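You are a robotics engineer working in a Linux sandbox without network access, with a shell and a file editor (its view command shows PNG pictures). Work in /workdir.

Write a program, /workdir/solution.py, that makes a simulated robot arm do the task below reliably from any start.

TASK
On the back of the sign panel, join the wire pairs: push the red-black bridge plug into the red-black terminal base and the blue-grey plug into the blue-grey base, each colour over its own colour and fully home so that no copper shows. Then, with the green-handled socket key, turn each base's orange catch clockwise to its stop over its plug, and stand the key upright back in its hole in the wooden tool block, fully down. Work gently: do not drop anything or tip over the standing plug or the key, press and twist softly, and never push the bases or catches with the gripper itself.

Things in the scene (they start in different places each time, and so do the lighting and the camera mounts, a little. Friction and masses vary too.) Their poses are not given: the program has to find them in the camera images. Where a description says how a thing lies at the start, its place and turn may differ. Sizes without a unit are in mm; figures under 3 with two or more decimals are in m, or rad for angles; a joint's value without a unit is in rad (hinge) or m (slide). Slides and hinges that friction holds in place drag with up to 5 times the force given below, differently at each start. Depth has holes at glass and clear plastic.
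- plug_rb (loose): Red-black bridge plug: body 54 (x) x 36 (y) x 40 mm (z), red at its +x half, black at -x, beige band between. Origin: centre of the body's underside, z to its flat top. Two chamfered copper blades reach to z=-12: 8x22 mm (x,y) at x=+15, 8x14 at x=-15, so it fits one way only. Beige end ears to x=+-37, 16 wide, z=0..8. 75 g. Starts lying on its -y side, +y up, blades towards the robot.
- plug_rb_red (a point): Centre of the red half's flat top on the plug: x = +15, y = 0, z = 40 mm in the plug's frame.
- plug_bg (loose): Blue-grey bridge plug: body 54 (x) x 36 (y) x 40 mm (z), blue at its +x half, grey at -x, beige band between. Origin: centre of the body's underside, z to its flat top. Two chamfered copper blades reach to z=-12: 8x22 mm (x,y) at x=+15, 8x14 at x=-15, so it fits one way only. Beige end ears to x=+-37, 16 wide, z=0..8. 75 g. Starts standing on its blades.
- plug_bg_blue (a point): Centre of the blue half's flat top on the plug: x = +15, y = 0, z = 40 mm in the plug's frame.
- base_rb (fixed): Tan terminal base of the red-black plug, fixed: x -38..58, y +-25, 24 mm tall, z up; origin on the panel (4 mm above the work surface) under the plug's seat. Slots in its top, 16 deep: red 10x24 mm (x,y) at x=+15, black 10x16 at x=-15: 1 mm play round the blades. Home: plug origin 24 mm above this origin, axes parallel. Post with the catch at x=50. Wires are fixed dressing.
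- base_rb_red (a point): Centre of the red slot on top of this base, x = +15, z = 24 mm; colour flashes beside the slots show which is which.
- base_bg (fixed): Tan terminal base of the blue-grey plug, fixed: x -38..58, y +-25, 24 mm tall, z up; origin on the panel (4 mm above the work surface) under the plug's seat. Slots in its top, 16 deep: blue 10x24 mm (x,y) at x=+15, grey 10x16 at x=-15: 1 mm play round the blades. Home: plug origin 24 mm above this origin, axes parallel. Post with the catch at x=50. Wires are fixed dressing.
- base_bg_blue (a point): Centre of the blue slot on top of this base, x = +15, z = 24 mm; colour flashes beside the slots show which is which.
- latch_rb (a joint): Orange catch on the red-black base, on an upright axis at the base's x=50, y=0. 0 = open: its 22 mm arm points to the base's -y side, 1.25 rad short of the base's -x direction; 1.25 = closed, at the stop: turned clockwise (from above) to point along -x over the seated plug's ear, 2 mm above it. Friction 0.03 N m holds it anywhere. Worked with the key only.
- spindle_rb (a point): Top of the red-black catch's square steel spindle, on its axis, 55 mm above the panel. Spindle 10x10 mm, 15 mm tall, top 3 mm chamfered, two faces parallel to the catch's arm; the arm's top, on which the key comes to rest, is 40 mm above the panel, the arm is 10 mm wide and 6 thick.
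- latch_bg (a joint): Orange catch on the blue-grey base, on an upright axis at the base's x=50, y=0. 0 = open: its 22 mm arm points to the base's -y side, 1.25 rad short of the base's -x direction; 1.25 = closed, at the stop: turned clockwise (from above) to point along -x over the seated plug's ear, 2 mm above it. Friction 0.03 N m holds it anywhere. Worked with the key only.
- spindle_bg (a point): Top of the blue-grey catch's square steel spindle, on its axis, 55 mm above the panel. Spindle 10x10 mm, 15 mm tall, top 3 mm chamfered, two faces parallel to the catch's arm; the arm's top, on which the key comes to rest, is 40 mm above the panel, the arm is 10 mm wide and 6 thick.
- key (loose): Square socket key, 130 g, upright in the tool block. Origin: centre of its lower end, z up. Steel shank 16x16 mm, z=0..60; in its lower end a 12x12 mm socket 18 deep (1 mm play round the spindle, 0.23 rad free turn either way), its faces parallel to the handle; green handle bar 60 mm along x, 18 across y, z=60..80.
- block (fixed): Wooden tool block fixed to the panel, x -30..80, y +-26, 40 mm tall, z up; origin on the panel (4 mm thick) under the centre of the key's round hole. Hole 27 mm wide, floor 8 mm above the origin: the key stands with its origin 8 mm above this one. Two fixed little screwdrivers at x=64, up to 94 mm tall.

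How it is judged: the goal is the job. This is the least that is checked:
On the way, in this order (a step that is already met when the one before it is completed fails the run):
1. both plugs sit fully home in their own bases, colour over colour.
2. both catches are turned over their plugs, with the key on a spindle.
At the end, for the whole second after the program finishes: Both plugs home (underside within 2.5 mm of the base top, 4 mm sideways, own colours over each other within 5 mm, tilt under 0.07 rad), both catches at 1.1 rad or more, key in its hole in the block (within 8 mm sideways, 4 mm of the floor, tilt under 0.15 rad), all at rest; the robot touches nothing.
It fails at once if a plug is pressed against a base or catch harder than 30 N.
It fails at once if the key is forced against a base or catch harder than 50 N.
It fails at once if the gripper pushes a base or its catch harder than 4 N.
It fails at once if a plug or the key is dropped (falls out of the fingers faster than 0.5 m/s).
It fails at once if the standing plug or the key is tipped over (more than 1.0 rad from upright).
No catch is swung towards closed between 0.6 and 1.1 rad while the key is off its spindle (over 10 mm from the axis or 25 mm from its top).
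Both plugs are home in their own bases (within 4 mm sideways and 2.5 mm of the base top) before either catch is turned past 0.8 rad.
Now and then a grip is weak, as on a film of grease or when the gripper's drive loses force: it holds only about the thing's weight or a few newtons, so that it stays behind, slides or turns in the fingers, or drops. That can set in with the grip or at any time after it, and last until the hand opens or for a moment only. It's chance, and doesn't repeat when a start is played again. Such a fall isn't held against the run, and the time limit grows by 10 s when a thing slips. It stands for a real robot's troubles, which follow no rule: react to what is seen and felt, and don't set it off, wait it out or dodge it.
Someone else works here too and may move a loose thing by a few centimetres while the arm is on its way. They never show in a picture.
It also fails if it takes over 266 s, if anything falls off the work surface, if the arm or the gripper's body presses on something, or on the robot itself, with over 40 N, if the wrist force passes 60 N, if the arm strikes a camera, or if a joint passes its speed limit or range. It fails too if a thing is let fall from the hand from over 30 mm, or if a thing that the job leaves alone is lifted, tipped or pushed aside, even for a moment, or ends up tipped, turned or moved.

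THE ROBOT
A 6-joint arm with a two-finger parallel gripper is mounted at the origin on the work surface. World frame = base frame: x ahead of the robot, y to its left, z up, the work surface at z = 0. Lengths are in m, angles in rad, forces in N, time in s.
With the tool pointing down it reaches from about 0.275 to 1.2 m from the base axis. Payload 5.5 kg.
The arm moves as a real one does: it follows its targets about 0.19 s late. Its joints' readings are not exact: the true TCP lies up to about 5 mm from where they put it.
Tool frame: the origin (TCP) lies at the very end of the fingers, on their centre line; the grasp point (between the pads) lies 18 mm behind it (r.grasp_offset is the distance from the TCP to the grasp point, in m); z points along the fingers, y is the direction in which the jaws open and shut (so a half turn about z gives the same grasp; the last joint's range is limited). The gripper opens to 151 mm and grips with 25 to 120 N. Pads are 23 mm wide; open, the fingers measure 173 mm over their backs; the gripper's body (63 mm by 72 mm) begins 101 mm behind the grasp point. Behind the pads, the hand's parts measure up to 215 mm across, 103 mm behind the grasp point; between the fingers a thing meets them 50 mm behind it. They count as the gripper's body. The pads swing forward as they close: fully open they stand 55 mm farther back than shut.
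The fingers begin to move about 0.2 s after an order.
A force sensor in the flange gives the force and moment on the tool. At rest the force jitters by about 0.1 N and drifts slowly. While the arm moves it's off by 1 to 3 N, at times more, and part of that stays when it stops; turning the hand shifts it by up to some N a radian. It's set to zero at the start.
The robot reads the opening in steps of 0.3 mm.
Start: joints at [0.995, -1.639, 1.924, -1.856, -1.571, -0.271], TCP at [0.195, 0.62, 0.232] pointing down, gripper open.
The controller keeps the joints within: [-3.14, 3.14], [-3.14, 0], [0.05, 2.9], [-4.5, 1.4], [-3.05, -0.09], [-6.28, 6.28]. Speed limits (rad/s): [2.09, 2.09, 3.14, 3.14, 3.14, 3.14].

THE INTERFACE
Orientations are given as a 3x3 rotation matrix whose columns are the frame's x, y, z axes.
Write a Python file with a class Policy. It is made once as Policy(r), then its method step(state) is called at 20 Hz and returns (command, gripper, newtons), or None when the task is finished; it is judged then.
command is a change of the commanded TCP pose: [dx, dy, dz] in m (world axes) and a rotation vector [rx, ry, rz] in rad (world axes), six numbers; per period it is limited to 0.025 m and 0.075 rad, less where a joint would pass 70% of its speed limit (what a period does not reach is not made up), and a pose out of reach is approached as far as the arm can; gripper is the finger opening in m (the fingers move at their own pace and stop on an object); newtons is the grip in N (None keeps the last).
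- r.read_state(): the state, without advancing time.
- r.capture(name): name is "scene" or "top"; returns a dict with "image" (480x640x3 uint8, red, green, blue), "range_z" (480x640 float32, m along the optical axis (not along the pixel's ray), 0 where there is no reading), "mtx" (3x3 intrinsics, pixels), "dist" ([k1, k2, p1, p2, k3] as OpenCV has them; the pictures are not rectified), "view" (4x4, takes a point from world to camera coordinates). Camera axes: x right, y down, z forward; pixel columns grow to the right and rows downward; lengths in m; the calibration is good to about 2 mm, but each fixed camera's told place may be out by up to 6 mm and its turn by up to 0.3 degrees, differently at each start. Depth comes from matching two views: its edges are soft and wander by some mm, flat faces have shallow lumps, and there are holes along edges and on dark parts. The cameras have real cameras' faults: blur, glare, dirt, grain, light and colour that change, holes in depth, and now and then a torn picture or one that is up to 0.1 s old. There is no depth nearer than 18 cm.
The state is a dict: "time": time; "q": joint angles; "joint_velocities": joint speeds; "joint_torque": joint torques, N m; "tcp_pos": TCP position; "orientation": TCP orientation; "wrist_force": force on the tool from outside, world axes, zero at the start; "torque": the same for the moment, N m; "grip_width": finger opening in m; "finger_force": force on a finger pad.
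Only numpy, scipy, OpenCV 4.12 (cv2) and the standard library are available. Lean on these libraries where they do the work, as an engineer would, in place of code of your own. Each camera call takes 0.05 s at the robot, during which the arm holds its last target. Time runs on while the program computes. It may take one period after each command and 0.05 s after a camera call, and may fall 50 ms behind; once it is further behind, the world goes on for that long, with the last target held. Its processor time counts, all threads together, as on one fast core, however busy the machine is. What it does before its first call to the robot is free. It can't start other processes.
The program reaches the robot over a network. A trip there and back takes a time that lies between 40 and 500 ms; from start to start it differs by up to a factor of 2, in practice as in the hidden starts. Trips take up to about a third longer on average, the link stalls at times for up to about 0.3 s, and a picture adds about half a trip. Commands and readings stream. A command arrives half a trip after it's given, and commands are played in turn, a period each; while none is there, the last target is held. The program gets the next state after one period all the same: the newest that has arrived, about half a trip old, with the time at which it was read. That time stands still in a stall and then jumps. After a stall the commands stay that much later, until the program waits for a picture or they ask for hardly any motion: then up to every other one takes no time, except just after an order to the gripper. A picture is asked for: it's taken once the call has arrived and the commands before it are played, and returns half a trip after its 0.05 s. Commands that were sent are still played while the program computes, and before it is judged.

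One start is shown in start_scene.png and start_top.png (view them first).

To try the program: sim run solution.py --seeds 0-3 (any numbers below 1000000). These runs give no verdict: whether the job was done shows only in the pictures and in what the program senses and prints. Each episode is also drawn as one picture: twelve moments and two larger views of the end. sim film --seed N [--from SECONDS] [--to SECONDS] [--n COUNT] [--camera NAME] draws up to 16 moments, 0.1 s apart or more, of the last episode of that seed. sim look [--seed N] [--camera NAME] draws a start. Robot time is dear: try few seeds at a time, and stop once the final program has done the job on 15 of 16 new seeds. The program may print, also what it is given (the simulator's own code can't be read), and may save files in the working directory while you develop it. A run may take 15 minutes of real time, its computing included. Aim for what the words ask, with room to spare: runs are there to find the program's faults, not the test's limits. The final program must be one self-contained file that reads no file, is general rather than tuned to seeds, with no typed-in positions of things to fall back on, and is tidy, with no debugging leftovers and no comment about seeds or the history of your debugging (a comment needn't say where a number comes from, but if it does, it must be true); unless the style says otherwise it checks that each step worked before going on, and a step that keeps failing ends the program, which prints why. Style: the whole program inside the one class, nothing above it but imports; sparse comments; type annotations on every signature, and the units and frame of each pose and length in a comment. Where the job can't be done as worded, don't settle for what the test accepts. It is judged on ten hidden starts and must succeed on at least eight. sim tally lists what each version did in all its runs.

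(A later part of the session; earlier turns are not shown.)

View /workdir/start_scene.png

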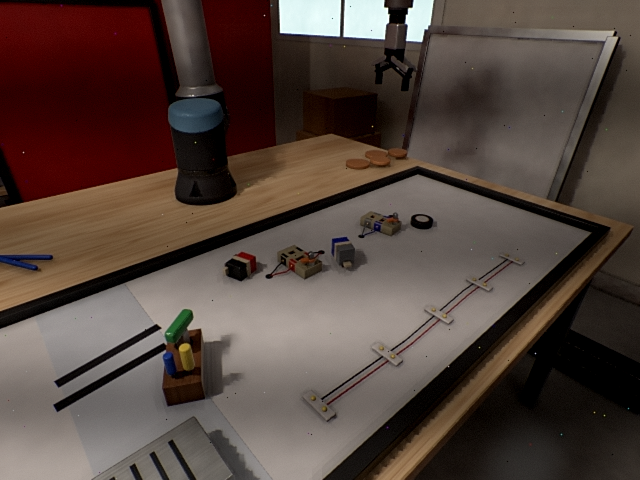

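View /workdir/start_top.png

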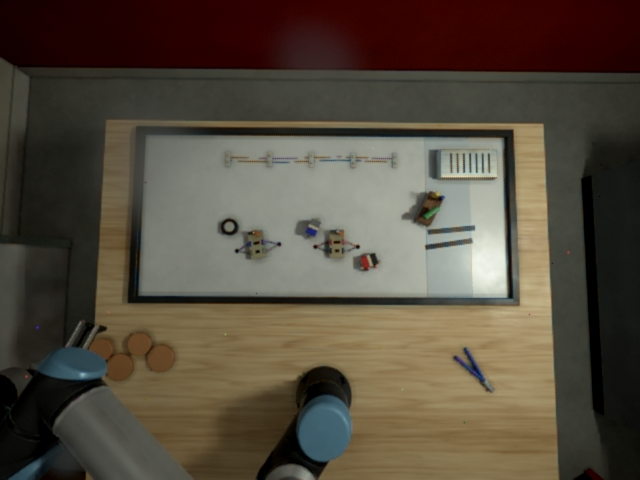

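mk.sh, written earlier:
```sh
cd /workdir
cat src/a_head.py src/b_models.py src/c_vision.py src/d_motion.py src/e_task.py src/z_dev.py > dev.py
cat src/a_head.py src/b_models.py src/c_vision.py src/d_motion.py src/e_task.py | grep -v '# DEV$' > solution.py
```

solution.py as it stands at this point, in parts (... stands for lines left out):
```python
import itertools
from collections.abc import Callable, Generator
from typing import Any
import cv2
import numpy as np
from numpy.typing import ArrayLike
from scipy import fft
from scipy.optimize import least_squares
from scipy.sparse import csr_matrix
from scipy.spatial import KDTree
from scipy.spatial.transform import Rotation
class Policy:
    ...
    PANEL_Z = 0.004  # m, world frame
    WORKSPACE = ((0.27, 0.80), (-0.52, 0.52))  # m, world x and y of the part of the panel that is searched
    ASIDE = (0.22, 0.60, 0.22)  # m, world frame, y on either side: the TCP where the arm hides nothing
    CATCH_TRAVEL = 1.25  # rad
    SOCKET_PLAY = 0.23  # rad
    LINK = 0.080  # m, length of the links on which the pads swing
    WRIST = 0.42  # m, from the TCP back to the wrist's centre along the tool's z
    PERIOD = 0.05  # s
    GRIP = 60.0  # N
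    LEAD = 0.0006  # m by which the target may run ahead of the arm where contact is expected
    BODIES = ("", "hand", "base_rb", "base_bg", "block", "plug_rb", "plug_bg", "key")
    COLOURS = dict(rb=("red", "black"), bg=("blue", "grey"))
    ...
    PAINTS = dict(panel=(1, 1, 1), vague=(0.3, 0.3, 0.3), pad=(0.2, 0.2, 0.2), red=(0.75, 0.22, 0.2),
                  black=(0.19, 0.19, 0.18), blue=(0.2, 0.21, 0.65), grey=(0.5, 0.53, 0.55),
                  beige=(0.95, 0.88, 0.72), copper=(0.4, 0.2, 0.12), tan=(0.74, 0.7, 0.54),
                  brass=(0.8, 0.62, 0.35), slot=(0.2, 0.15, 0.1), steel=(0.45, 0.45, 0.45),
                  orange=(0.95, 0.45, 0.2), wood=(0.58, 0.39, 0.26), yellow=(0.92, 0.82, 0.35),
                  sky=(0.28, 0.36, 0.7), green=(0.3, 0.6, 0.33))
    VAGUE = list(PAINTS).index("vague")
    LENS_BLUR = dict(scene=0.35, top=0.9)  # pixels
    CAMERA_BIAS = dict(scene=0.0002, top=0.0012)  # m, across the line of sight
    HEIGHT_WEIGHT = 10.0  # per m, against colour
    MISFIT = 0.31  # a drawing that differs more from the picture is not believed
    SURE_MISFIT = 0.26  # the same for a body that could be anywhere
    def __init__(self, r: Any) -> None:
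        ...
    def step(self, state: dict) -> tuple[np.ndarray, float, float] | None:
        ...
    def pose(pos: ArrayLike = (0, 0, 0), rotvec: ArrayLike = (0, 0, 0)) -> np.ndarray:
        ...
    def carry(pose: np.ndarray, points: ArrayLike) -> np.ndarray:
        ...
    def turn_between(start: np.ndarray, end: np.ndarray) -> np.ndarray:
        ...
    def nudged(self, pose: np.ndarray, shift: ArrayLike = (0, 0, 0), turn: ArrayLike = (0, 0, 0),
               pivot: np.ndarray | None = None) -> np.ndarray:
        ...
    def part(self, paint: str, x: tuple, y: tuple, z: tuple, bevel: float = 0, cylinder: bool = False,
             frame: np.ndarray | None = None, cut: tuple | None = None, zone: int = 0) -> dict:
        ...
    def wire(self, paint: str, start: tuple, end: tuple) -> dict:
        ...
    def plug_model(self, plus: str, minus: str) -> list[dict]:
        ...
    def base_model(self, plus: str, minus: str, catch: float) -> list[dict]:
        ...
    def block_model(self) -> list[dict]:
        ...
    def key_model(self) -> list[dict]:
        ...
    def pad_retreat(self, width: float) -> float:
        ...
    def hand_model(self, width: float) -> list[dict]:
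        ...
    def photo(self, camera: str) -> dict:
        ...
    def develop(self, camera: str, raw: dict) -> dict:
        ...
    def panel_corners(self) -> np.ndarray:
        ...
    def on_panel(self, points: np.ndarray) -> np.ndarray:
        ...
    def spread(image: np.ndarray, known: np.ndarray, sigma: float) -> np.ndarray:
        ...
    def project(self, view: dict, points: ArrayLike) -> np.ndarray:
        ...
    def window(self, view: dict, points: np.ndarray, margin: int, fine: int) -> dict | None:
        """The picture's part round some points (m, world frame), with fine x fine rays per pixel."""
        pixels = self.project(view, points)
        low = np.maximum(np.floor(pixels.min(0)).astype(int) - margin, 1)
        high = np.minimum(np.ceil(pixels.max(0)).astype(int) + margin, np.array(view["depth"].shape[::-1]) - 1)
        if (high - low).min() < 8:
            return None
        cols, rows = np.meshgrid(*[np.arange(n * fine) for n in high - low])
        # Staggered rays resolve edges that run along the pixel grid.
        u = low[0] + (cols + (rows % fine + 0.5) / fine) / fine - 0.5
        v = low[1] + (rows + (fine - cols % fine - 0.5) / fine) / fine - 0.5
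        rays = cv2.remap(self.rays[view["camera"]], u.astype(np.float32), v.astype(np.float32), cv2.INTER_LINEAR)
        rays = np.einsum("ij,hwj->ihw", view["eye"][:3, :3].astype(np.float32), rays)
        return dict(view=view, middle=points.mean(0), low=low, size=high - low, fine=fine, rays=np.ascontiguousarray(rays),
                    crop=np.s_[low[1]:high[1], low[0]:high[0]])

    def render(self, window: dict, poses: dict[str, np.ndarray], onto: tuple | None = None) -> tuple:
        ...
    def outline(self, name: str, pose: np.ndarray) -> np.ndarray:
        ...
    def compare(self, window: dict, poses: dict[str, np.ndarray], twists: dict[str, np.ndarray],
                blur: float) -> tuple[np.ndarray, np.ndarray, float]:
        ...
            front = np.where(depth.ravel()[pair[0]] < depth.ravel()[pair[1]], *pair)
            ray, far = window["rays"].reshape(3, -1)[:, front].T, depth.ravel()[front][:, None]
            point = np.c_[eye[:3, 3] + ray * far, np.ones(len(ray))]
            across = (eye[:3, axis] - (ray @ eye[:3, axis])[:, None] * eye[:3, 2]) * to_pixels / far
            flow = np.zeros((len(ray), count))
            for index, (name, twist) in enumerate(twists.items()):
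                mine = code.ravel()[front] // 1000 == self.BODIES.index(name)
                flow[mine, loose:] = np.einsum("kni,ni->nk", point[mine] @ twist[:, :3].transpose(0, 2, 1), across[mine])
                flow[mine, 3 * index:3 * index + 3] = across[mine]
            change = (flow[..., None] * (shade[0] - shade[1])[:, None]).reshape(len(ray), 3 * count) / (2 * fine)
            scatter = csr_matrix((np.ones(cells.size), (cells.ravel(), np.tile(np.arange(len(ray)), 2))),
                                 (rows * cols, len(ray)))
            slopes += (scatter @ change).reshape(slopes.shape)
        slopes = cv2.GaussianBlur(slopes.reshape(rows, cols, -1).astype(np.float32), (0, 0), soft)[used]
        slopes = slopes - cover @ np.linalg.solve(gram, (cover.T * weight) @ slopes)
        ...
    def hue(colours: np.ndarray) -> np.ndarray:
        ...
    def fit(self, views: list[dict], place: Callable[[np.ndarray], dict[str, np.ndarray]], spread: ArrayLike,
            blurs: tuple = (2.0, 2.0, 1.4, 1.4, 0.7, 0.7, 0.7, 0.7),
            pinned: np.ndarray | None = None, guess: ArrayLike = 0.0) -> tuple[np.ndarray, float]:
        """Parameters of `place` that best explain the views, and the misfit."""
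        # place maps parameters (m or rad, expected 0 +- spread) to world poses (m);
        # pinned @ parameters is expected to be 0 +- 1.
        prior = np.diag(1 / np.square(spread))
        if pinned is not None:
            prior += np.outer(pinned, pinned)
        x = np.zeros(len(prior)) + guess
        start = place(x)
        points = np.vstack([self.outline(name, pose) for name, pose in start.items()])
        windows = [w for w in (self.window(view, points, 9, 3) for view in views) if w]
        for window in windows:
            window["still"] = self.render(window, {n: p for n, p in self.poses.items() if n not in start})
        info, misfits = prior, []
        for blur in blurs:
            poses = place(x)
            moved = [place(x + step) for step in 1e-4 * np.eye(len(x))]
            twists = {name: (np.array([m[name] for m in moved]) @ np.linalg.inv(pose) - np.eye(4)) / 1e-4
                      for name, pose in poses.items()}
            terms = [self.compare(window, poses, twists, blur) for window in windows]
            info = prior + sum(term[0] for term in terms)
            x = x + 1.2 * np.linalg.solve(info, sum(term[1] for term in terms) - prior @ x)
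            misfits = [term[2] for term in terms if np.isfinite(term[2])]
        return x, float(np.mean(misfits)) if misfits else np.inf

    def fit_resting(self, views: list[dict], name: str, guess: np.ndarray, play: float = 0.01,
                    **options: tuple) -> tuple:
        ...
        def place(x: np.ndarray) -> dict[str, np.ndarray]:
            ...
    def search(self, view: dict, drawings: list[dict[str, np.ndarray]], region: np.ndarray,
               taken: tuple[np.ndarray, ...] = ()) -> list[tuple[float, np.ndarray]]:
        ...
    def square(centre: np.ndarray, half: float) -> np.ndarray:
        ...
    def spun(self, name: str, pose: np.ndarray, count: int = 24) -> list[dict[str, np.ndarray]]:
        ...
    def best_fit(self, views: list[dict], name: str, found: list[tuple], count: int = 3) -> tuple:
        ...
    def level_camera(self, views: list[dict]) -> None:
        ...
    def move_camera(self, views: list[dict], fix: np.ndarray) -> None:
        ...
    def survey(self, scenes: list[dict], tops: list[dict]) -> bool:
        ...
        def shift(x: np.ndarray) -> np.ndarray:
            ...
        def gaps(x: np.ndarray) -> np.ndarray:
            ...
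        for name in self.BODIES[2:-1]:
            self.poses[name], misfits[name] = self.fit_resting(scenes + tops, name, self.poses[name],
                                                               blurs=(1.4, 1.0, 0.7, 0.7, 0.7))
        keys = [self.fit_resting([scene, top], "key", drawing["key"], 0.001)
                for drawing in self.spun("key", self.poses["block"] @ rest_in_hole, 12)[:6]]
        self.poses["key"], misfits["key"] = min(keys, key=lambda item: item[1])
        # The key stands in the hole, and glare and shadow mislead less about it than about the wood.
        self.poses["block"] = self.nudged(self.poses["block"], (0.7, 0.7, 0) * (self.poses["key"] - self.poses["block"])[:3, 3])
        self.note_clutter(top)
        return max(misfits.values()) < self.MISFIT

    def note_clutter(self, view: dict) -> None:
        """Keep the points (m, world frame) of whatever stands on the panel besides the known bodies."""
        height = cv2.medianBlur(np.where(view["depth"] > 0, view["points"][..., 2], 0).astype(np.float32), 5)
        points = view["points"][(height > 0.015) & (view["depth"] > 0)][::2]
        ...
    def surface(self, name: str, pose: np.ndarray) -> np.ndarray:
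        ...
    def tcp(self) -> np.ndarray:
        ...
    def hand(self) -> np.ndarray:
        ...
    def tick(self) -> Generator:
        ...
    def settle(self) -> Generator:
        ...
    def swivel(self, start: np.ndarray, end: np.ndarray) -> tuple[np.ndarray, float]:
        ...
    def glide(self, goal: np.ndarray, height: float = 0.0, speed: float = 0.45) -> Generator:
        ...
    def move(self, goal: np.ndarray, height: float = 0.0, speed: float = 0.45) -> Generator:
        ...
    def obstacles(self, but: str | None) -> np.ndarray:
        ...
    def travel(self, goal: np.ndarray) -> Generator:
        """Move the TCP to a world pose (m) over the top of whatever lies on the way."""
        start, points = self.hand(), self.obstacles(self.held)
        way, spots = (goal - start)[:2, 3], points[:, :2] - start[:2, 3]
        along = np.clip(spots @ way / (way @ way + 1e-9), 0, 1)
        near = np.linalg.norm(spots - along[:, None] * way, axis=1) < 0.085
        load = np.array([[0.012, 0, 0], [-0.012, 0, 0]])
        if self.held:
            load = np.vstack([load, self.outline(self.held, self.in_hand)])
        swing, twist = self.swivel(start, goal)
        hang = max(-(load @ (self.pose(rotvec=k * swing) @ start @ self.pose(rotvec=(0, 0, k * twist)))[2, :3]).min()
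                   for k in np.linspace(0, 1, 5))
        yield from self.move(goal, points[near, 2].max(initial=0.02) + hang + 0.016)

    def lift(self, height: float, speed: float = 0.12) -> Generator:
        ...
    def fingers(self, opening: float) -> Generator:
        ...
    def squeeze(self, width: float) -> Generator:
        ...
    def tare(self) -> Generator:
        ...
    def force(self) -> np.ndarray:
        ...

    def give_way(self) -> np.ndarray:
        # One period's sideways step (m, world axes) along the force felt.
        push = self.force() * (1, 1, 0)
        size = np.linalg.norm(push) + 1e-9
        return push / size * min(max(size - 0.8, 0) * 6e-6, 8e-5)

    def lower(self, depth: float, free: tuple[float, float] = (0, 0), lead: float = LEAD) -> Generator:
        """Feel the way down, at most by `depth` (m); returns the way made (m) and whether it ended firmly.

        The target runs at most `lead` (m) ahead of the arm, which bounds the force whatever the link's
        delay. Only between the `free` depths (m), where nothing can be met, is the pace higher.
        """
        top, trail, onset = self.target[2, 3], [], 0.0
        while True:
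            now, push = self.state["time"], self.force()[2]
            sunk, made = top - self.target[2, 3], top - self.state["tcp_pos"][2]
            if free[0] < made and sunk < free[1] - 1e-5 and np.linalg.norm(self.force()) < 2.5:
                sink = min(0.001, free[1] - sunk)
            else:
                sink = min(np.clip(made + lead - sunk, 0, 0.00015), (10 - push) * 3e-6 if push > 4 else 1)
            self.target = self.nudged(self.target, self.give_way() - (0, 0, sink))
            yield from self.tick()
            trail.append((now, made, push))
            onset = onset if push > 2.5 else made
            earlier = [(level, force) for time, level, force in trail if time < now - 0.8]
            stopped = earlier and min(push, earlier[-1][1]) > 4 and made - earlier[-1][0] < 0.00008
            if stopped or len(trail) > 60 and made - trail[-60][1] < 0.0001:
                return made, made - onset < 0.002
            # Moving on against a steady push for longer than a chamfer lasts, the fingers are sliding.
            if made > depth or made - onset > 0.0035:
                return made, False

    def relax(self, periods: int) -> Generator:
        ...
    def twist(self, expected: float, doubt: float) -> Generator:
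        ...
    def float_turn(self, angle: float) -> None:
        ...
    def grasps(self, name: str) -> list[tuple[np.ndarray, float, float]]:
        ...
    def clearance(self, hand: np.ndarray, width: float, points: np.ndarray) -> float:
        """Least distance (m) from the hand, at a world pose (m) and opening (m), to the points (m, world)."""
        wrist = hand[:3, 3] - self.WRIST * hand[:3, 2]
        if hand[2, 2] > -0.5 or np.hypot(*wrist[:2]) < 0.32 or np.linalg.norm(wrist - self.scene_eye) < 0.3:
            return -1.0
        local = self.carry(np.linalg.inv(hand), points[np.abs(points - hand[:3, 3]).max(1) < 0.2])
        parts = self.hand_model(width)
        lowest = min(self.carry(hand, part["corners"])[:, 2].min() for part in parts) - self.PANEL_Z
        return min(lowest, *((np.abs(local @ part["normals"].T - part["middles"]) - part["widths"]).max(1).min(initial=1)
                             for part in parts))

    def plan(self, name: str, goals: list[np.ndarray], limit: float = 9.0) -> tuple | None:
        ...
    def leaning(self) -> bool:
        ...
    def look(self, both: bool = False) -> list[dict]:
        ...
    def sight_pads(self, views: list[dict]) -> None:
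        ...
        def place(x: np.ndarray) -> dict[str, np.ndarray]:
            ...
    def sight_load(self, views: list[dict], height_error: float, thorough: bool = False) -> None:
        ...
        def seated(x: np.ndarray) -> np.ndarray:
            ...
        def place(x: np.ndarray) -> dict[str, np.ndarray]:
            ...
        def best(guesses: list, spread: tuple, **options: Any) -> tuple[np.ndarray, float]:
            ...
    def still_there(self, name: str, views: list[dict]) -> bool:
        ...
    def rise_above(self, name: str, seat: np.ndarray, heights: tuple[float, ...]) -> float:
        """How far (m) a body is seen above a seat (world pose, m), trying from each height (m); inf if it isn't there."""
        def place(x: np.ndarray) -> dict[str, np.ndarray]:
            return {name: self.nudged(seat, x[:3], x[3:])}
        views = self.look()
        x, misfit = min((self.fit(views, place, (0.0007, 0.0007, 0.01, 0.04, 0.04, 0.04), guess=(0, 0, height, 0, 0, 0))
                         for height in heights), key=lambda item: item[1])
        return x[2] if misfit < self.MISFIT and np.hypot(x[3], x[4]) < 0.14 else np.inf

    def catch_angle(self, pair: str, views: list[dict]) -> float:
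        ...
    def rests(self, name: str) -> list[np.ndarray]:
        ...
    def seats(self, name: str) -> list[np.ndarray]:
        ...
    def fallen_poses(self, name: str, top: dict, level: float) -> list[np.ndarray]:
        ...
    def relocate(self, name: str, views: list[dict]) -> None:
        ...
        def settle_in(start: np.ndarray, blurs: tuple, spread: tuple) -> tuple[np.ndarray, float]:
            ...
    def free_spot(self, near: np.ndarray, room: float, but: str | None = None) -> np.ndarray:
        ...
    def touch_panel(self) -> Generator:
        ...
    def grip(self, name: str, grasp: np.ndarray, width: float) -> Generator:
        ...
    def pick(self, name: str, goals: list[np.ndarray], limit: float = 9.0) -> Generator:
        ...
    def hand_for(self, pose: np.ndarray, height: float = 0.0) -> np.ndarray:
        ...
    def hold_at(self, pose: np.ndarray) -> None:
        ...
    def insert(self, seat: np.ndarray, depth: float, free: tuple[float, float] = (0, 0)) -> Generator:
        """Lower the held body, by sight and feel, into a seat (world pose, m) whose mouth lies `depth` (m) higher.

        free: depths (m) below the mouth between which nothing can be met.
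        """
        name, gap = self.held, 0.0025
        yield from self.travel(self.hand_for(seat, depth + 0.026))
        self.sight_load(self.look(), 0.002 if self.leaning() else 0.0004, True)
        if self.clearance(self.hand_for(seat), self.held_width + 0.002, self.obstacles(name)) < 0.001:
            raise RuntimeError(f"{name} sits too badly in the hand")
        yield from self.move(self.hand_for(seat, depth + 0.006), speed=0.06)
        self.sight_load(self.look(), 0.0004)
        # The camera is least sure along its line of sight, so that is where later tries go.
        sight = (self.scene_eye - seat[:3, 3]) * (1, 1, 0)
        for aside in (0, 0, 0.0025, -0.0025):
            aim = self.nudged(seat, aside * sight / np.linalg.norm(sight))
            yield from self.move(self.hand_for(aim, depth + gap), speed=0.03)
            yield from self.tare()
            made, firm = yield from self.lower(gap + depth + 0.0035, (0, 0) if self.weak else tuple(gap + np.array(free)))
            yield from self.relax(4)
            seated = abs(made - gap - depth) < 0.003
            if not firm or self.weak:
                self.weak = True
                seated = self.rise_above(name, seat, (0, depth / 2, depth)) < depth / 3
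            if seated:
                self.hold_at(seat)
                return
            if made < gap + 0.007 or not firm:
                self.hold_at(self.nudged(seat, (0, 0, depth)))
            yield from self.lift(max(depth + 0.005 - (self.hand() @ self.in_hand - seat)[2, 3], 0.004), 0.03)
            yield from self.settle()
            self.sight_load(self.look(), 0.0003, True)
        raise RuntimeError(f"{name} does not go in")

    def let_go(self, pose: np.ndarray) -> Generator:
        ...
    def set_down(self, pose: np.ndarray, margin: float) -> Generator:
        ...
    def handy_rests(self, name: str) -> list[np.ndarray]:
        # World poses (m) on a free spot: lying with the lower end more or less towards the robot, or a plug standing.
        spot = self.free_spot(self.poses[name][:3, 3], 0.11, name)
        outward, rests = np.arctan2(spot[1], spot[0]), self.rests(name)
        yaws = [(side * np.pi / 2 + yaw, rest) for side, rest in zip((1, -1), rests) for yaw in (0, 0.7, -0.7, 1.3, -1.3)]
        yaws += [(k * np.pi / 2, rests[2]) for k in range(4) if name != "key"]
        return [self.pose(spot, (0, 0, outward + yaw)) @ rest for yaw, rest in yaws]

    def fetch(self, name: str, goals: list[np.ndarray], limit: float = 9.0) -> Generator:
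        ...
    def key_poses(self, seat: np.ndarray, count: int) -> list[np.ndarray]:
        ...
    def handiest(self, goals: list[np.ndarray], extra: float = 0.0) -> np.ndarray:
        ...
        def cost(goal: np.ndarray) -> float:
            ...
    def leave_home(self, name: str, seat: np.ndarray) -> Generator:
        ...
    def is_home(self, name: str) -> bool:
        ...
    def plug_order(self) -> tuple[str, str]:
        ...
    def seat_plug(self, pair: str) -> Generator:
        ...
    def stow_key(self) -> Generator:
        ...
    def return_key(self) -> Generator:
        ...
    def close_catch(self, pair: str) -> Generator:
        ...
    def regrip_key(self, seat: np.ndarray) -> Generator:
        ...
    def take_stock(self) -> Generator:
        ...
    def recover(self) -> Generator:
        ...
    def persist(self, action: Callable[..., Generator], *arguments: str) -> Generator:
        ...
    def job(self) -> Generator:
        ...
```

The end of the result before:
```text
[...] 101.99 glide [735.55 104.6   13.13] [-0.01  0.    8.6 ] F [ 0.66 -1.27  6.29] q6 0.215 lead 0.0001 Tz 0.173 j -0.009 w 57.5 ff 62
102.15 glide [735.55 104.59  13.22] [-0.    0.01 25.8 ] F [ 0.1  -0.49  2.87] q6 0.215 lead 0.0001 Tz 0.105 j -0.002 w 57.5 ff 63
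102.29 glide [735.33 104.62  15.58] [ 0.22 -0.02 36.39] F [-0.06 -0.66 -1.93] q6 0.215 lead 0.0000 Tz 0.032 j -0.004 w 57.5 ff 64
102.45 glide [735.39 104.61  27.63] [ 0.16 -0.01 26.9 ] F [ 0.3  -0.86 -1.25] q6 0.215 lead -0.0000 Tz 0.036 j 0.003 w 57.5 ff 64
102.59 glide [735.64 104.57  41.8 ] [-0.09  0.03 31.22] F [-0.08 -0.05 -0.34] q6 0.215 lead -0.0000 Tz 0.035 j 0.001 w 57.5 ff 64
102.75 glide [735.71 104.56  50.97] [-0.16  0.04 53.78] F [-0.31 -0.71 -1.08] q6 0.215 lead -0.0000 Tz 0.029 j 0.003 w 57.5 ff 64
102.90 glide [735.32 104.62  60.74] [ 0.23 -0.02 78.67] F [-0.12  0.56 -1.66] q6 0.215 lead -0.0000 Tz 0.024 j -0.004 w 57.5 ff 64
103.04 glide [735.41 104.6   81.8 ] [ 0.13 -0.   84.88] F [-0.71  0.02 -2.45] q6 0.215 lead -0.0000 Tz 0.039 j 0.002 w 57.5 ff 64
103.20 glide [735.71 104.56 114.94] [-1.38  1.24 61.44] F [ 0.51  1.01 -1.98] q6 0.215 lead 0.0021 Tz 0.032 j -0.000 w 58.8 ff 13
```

```bash
cd /workdir && python3 - <<'E'
def sub(p,*pairs):
    s=open(p).read()
    for a,b in pairs:
        assert s.count(a)==1,(p,a,s.count(a))
        s=s.replace(a,b)
    open(p,'w').write(s)
sub('src/d_motion.py',
("max(size - 0.8, 0) * 6e-6","max(size - 0.6, 0) * 8e-6"),
("    def lower(self, depth: float, free: tuple[float, float] = (0, 0), lead: float = LEAD) -> Generator:",
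 "    def lower(self, depth: float, free: tuple[float, float] = (0, 0), lead: float = LEAD,\n              sidesteps: int = 0) -> Generator:"),
("is the pace higher.\n","is the pace higher.\n        Caught early on a chamfer, the hand may take some sidesteps along the force.\n"),
("            if stopped or len(trail)",
 """            aside = self.force() * (1, 1, 0)
            if stopped and sidesteps and made < depth - 0.008 and np.linalg.norm(aside) > 0.8:
                self.target = self.nudged(self.target, 0.0006 * aside / np.linalg.norm(aside))
                sidesteps, trail = sidesteps - 1, []
                self.say("sidestep", made, aside)  # DEV
            elif stopped or len(trail)"""),
("""        hang = max(-(load @ (self.pose(rotvec=k * swing) @ start @ self.pose(rotvec=(0, 0, k * twist)))[2, :3]).min()
                   for k in np.linspace(0, 1, 5))
""","""        turns = [self.pose(rotvec=k * swing) @ start @ self.pose(rotvec=(0, 0, k * twist))
                 for k in np.linspace(0, 1, 5)]
        hang = max(-(load @ turn[2, :3]).min() for turn in turns)
"""))
sub('src/e_task.py',
("""            made, firm = yield from self.lower(gap + depth + 0.0035, (0, 0) if self.weak else tuple(gap + np.array(free)))
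""","""            clear = (0, 0) if self.weak else (gap + free[0], gap + free[1])
            made, firm = yield from self.lower(gap + depth + 0.0035, clear, sidesteps=2)
"""),
("""        yaws = [(side * np.pi / 2 + yaw, rest) for side, rest in zip((1, -1), rests) for yaw in (0, 0.7, -0.7, 1.3, -1.3)]
""","""        yaws = [(side * np.pi / 2 + yaw, rest) for side, rest in zip((1, -1), rests)
                for yaw in (0, 0.7, -0.7, 1.3, -1.3)]
"""),
("""        return min(lowest, *((np.abs(local @ part["normals"].T - part["middles"]) - part["widths"]).max(1).min(initial=1)
                             for part in parts))
""","""        gaps = [(np.abs(local @ part["normals"].T - part["middles"]) - part["widths"]).max(1) for part in parts]
        return float(np.min(gaps, initial=lowest))
"""),
('''"""How far (m) a body is seen above a seat (world pose, m), trying from each height (m); inf if it isn't there."""''',
 '''"""How far (m) a body is seen above a seat (world pose, m), fitted from each height (m); inf if not seen."""'''))
sub('src/c_vision.py',
("""        return dict(view=view, middle=points.mean(0), low=low, size=high - low, fine=fine, rays=np.ascontiguousarray(rays),
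                    crop=""","""        return dict(view=view, middle=points.mean(0), low=low, size=high - low, fine=fine,
                    rays=np.ascontiguousarray(rays), crop="""),
("""                flow[mine, loose:] = np.einsum("kni,ni->nk", point[mine] @ twist[:, :3].transpose(0, 2, 1), across[mine])
""","""                motion = point[mine] @ twist[:, :3].transpose(0, 2, 1)
                flow[mine, loose:] = np.einsum("kni,ni->nk", motion, across[mine])
"""),
("""        self.poses["block"] = self.nudged(self.poses["block"], (0.7, 0.7, 0) * (self.poses["key"] - self.poses["block"])[:3, 3])
""","""        apart = (self.poses["key"] - self.poses["block"])[:3, 3]
        self.poses["block"] = self.nudged(self.poses["block"], (0.7, 0.7, 0) * apart)
"""),
("        info, misfits = prior, []\n","        misfits = []\n"))
E
sh mk.sh; awk 'length>120{print FILENAME": "FNR": "length}' solution.py; python3 -m pyflakes solution.py; grep -n "say\|dbg\|DEV\|seed" solution.py
python3 - <<'E'
import ast
t=ast.parse(open('/workdir/solution.py').read())
for n in ast.walk(t):
    if isinstance(n,ast.FunctionDef):
        a=n.args; miss=[x.arg for x in a.args+a.kwonlyargs+[y for y in (a.vararg,a.kwarg) if y] if x.annotation is None and x.arg!='self']
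        if miss or n.returns is None: print(n.name,miss)
print([type(n).__name__ for n in t.body])
E
sim run dev.py --seeds 200-203 > o1.txt 2>&1; grep -v "load \|other\|check\|pads" o1.txt
```

```text
['Import', 'ImportFrom', 'ImportFrom', 'Import', 'Import', 'ImportFrom', 'ImportFrom', 'ImportFrom', 'ImportFrom', 'ImportFrom', 'ImportFrom', 'ClassDef']
seed 200: ran (153.41 s, 11.92 s of it while the program computed)
  peaks (forces smoothed over 0.04 s; joint_speed as a share of its limit): {'wrist_N': 22.73, 'joint_speed': 0.64}
  printed:
    0.0 survey {'base_rb': 0.159, 'base_bg': 0.171, 'block': 0.122, 'plug_rb': 0.112, 'plug_bg': 0.137, 'key': 0.149} {'key': [0.469, 0.309], 'block': [0.469, 0.308], 'plug_bg': [0.46, -0.207], 'plug_rb': [0.52, 0.121], 'base_rb': [0.628, 0.202], 'base_bg': [0.546, -0.108]}
    14.1 touch -1.415 [-0.588  0.174  7.185]
    20.2 gripped 0.034 59.383 [-3.663  2.674 10.56 ]
    36.1 lowered -0.01 True [-0.369  0.266] [-0.223  0.404  7.363] False
    38.1 rise plug_bg [ 0.014  0.044  0.528  5.192  6.623 -7.503] 0.148
    44.7 gripped 0.052 62.171 [ 0.915 -0.336  7.471]
    57.3 sidestep 0.004 [-1.886  0.945  0.   ]
    58.1 sidestep 0.004 [ 1.001 -0.97   0.   ]
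    59.0 lowered -10.877 True [-0.356  0.01 ] [-1.442  1.466  9.57 ] True
    59.2 rise plug_rb [ -0.423  -0.58   10.864 -69.021  18.335   3.211] 0.149
    71.8 lowered -2.122 True [-0.119  0.853] [-1.404  0.024  9.336] True
    72.0 rise plug_rb [  0.113   0.079   1.494 -69.34    9.504 -14.473] 0.13
    74.3 rise plug_rb [  0.036   0.109   0.7    -2.93    5.381 -13.569] 0.129
    80.9 gripped 0.015 59.982 [-3.171 -2.686 10.282]
    95.6 lowered -0.159 True [-0.9    0.289] [-2.38   0.875  9.059] False
    105.6 twist 1.593 True 0.16 0.183
    108.1 catch [0.191 0.189 0.188 0.187 0.188 0.187 0.184 0.181 0.178 0.176 0.174]
    119.4 sidestep 0.006 [-1.736  0.692  0.   ]
    124.3 lowered -0.01 True [-1.685  1.012] [-1.998  0.179  8.497] False
    134.0 twist 1.583 True 0.132 0.171
    136.6 catch [0.163 0.162 0.16  0.161 0.161 0.159 0.156 0.153 0.15  0.148 0.147]
    149.7 lowered 0.685 True [-0.456 -0.218] [-2.667 -0.946  9.648] False
    151.6 rise key [ 0.066  0.088  1.158 10.819  3.195 -5.297] 0.17
    Done at 152 s
    /workdir/e/r_70268.pkl
seed 201: ran (139.62 s, 9.22 s of it while the program computed)
  peaks (forces smoothed over 0.04 s; joint_speed as a share of its limit): {'wrist_N': 18.18, 'joint_speed': 0.47}
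  printed:
    0.0 survey {'base_rb': 0.165, 'base_bg': 0.185, 'block': 0.146, 'plug_rb': 0.115, 'plug_bg': 0.132, 'key': 0.183} {'key': [0.55, 0.304], 'block': [0.55, 0.304], 'plug_bg': [0.473, -0.114], 'plug_rb': [0.477, 0.039], 'base_rb': [0.594, 0.16], 'base_bg': [0.6, -0.234]}
    13.8 touch -1.646 [-0.292  0.423  6.103]
    20.7 gripped 0.034 59.463 [-2.287  1.67  10.245]
    23.4 SLIPPED
    36.6 lowered 0.516 True [-1.076  0.252] [-0.593  0.177  5.357] True
    36.9 rise plug_bg [ -0.101  -0.219  -0.079 -12.389   9.238  11.581] 0.16
    39.0 rise plug_bg [-0.201 -0.397  0.903  7.948 36.759 -5.225] 0.15
    45.6 gripped 0.052 61.934 [ 0.424 -0.83   8.792]
    63.1 lowered -0.618 True [-0.34  0.1 ] [-2.174  0.873  9.291] False
    65.1 rise plug_rb [  0.439   0.16    0.459 -21.992 -11.477   5.93 ] 0.153
    72.2 gripped 0.014 59.996 [-3.01  -0.026  8.43 ]
    86.5 lowered -0.127 True [-0.309  0.184] [-1.962  1.264  8.507] False
    95.2 twist 1.549 True 0.021 0.047
    97.8 catch [0.205 0.203 0.203 0.201 0.199 0.198 0.196 0.192 0.187 0.184 0.182]
    110.6 lowered 0.274 True [-0.411  0.126] [-2.341  0.277  9.161] False
    120.2 twist 1.574 True 0.107 0.145
    122.8 catch [0.161 0.161 0.159 0.16  0.16  0.16  0.158 0.154 0.152 0.149 0.147]
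    135.8 lowered -0.002 True [-0.537  0.333] [-2.399 -0.302  9.288] False
    137.8 rise key [ 0.03   0.046  0.183 14.373 14.78   0.409] 0.133
    Done at 138 s
    /workdir/e/r_70461.pkl
seed 202: ran (161.27 s, 9.83 s of it while the program computed)
  peaks (forces smoothed over 0.04 s; joint_speed as a share of its limit): {'wrist_N': 15.62, 'joint_speed': 0.52}
  printed:
    0.0 survey {'base_rb': 0.154, 'base_bg': 0.184, 'block': 0.154, 'plug_rb': 0.118, 'plug_bg': 0.167, 'key': 0.21} {'key': [0.446, -0.269], 'block': [0.446, -0.269], 'plug_bg': [0.398, 0.161], 'plug_rb': [0.443, -0.072], 'base_rb': [0.537, 0.063], 'base_bg': [0.64, -0.098]}
    15.3 touch -1.951 [-2.891  0.572  9.005]
    21.9 gripped 0.034 59.195 [-5.753 -0.188 12.21 ]
    25.5 SLIPPED
    42.5 lowered 0.84 True [-0.705  0.155] [-0.693 -0.476  5.859] True
    42.7 rise plug_bg [ -0.05   -0.047  -0.469 -30.164  -9.992  -9.171] 0.199
    45.3 rise plug_bg [ -0.114  -0.123  -0.784 -32.546 -11.352 -22.968] 0.165
    52.5 gripped 0.052 62.005 [1.953 1.237 9.251]
    66.2 sidestep 0.005 [-0.468  1.228  0.   ]
    74.4 lowered 0.784 True [-1.342  1.345] [-0.418 -1.15   7.16 ] False
    76.5 rise plug_rb [  0.557   0.156  -0.462 -17.787 -20.738   1.309] 0.155
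    84.3 gripped 0.014 59.943 [-1.813  3.27  10.467]
    100.1 lowered -0.315 True [-0.242  0.173] [-2.257  1.369  9.351] False
    109.5 twist 1.571 True 0.063 0.098
    112.3 catch [0.206 0.205 0.204 0.203 0.201 0.2   0.2   0.197 0.193 0.189 0.187]
    128.3 lowered 0.355 True [-0.665  0.374] [-2.787  0.952  9.987] False
    138.4 twist 1.575 True 0.166 0.202
    141.2 catch [0.168 0.168 0.166 0.166 0.165 0.164 0.162 0.158 0.155 0.152 0.15 ]
    157.1 lowered 0.225 True [-0.329  0.261] [-2.198  1.864 10.371] False
    159.3 rise key [ -0.049  -0.109   1.873  22.521  10.702 -15.594] 0.208
    Done at 159 s
    /workdir/e/r_73318.pkl
seed 203: ran (238.52 s, 14.79 s of it while the program computed)
  peaks (forces smoothed over 0.04 s; joint_speed as a share of its limit): {'wrist_N': 25.42, 'joint_speed': 0.63}; upsets: ['plug_rb was moved 23 mm at 7.4 s']
  printed:
    0.0 survey {'base_rb': 0.197, 'base_bg': 0.19, 'block': 0.168, 'plug_rb': 0.143, 'plug_bg': 0.17, 'key': 0.164} {'key': [0.555, 0.443], 'block': [0.555, 0.443], 'plug_bg': [0.442, -0.034], 'plug_rb': [0.413, 0.189], 'base_rb': [0.528, 0.169], 'base_bg': [0.592, -0.018]}
    14.7 touch -1.375 [ 1.157 -0.076  4.244]
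    21.2 gripped 0.036 57.847 [-4.897  1.656 11.911]
    34.4 sidestep 0.004 [-1.497  0.167  0.   ]
    35.2 sidestep 0.004 [ 1.002 -0.303  0.   ]
    36.5 lowered -10.639 True [-0.262 -0.036] [-1.523  0.803  8.903] False
    42.5 sidestep 0.002 [-1.741  0.664  0.   ]
    43.4 sidestep 0.002 [ 1.238 -0.283  0.   ]
    44.7 lowered -12.017 True [-0.363  0.179] [-1.696 -0.069  9.015] False
    57.4 lowered -3.844 True [-0.774 -0.869] [-2.439  0.53   8.958] False
    65.7 sidestep 0.002 [0.99  0.031 0.   ]
    67.0 sidestep 0.002 [-1.552 -0.634  0.   ]
    67.9 lowered -12.248 True [ 0.569 -0.183] [2.187 0.65  6.171] False
    69 s, seat plug bg: plug_bg does not go in
    87.8 relocated plug_bg 0 [ 1.    -0.029  0.001  0.458  0.029  1.     0.002 -0.016 -0.001 -0.002  1.     0.016] 0.158 0.157
    99.4 gripped 0.034 59.346 [-3.882  1.799 10.671]
    116.4 lowered -0.239 True [-0.33   0.231] [-1.084  0.961  8.762] False
    118.6 rise plug_bg [ -0.277  -0.272   0.37  -19.767  23.627  12.618] 0.201
    128.9 gripped 0.052 61.805 [-0.267  2.558  8.733]
    149.4 lowered -0.385 True [-0.39   0.162] [-1.747  0.14  10.62 ] False
    151.4 rise plug_rb [  0.451   0.313   0.035  -6.688 -24.836  -6.281] 0.161
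    158.6 gripped 0.015 59.965 [-2.45  -0.546  7.77 ]
    174.4 lowered 0.11 True [-0.357  0.14 ] [-2.735  0.924  9.599] False
    184.2 twist 1.585 True 0.18 0.213
    186.9 catch [0.232 0.231 0.231 0.231 0.232 0.23  0.227 0.222 0.217 0.212 0.209]
    201.0 sidestep 0.006 [-1.785  0.781  0.   ]
    207.3 lowered 0.206 True [-2.044  1.737] [-2.405  0.766  9.549] False
    216.9 twist 1.574 True 0.157 0.19
    219.7 catch [0.205 0.204 0.203 0.202 0.202 0.2   0.199 0.197 0.195 0.194 0.193]
    234.1 lowered -0.214 True [-0.136 -0.129] [-2.017 -1.38  10.097] False
    236.5 rise key [  0.091   0.087  -0.511 -18.549  -1.186   2.948] 0.193
    Done at 237 s
    /workdir/e/r_72588.pkl
seed 200 drawn, picture: /workdir/pics/film_60_200.png
seed 201 drawn, picture: /workdir/pics/film_60_201.png
seed 202 drawn, picture: /workdir/pics/film_60_202.png
seed 203 drawn, picture: /workdir/pics/film_60_203.png
4 run
```

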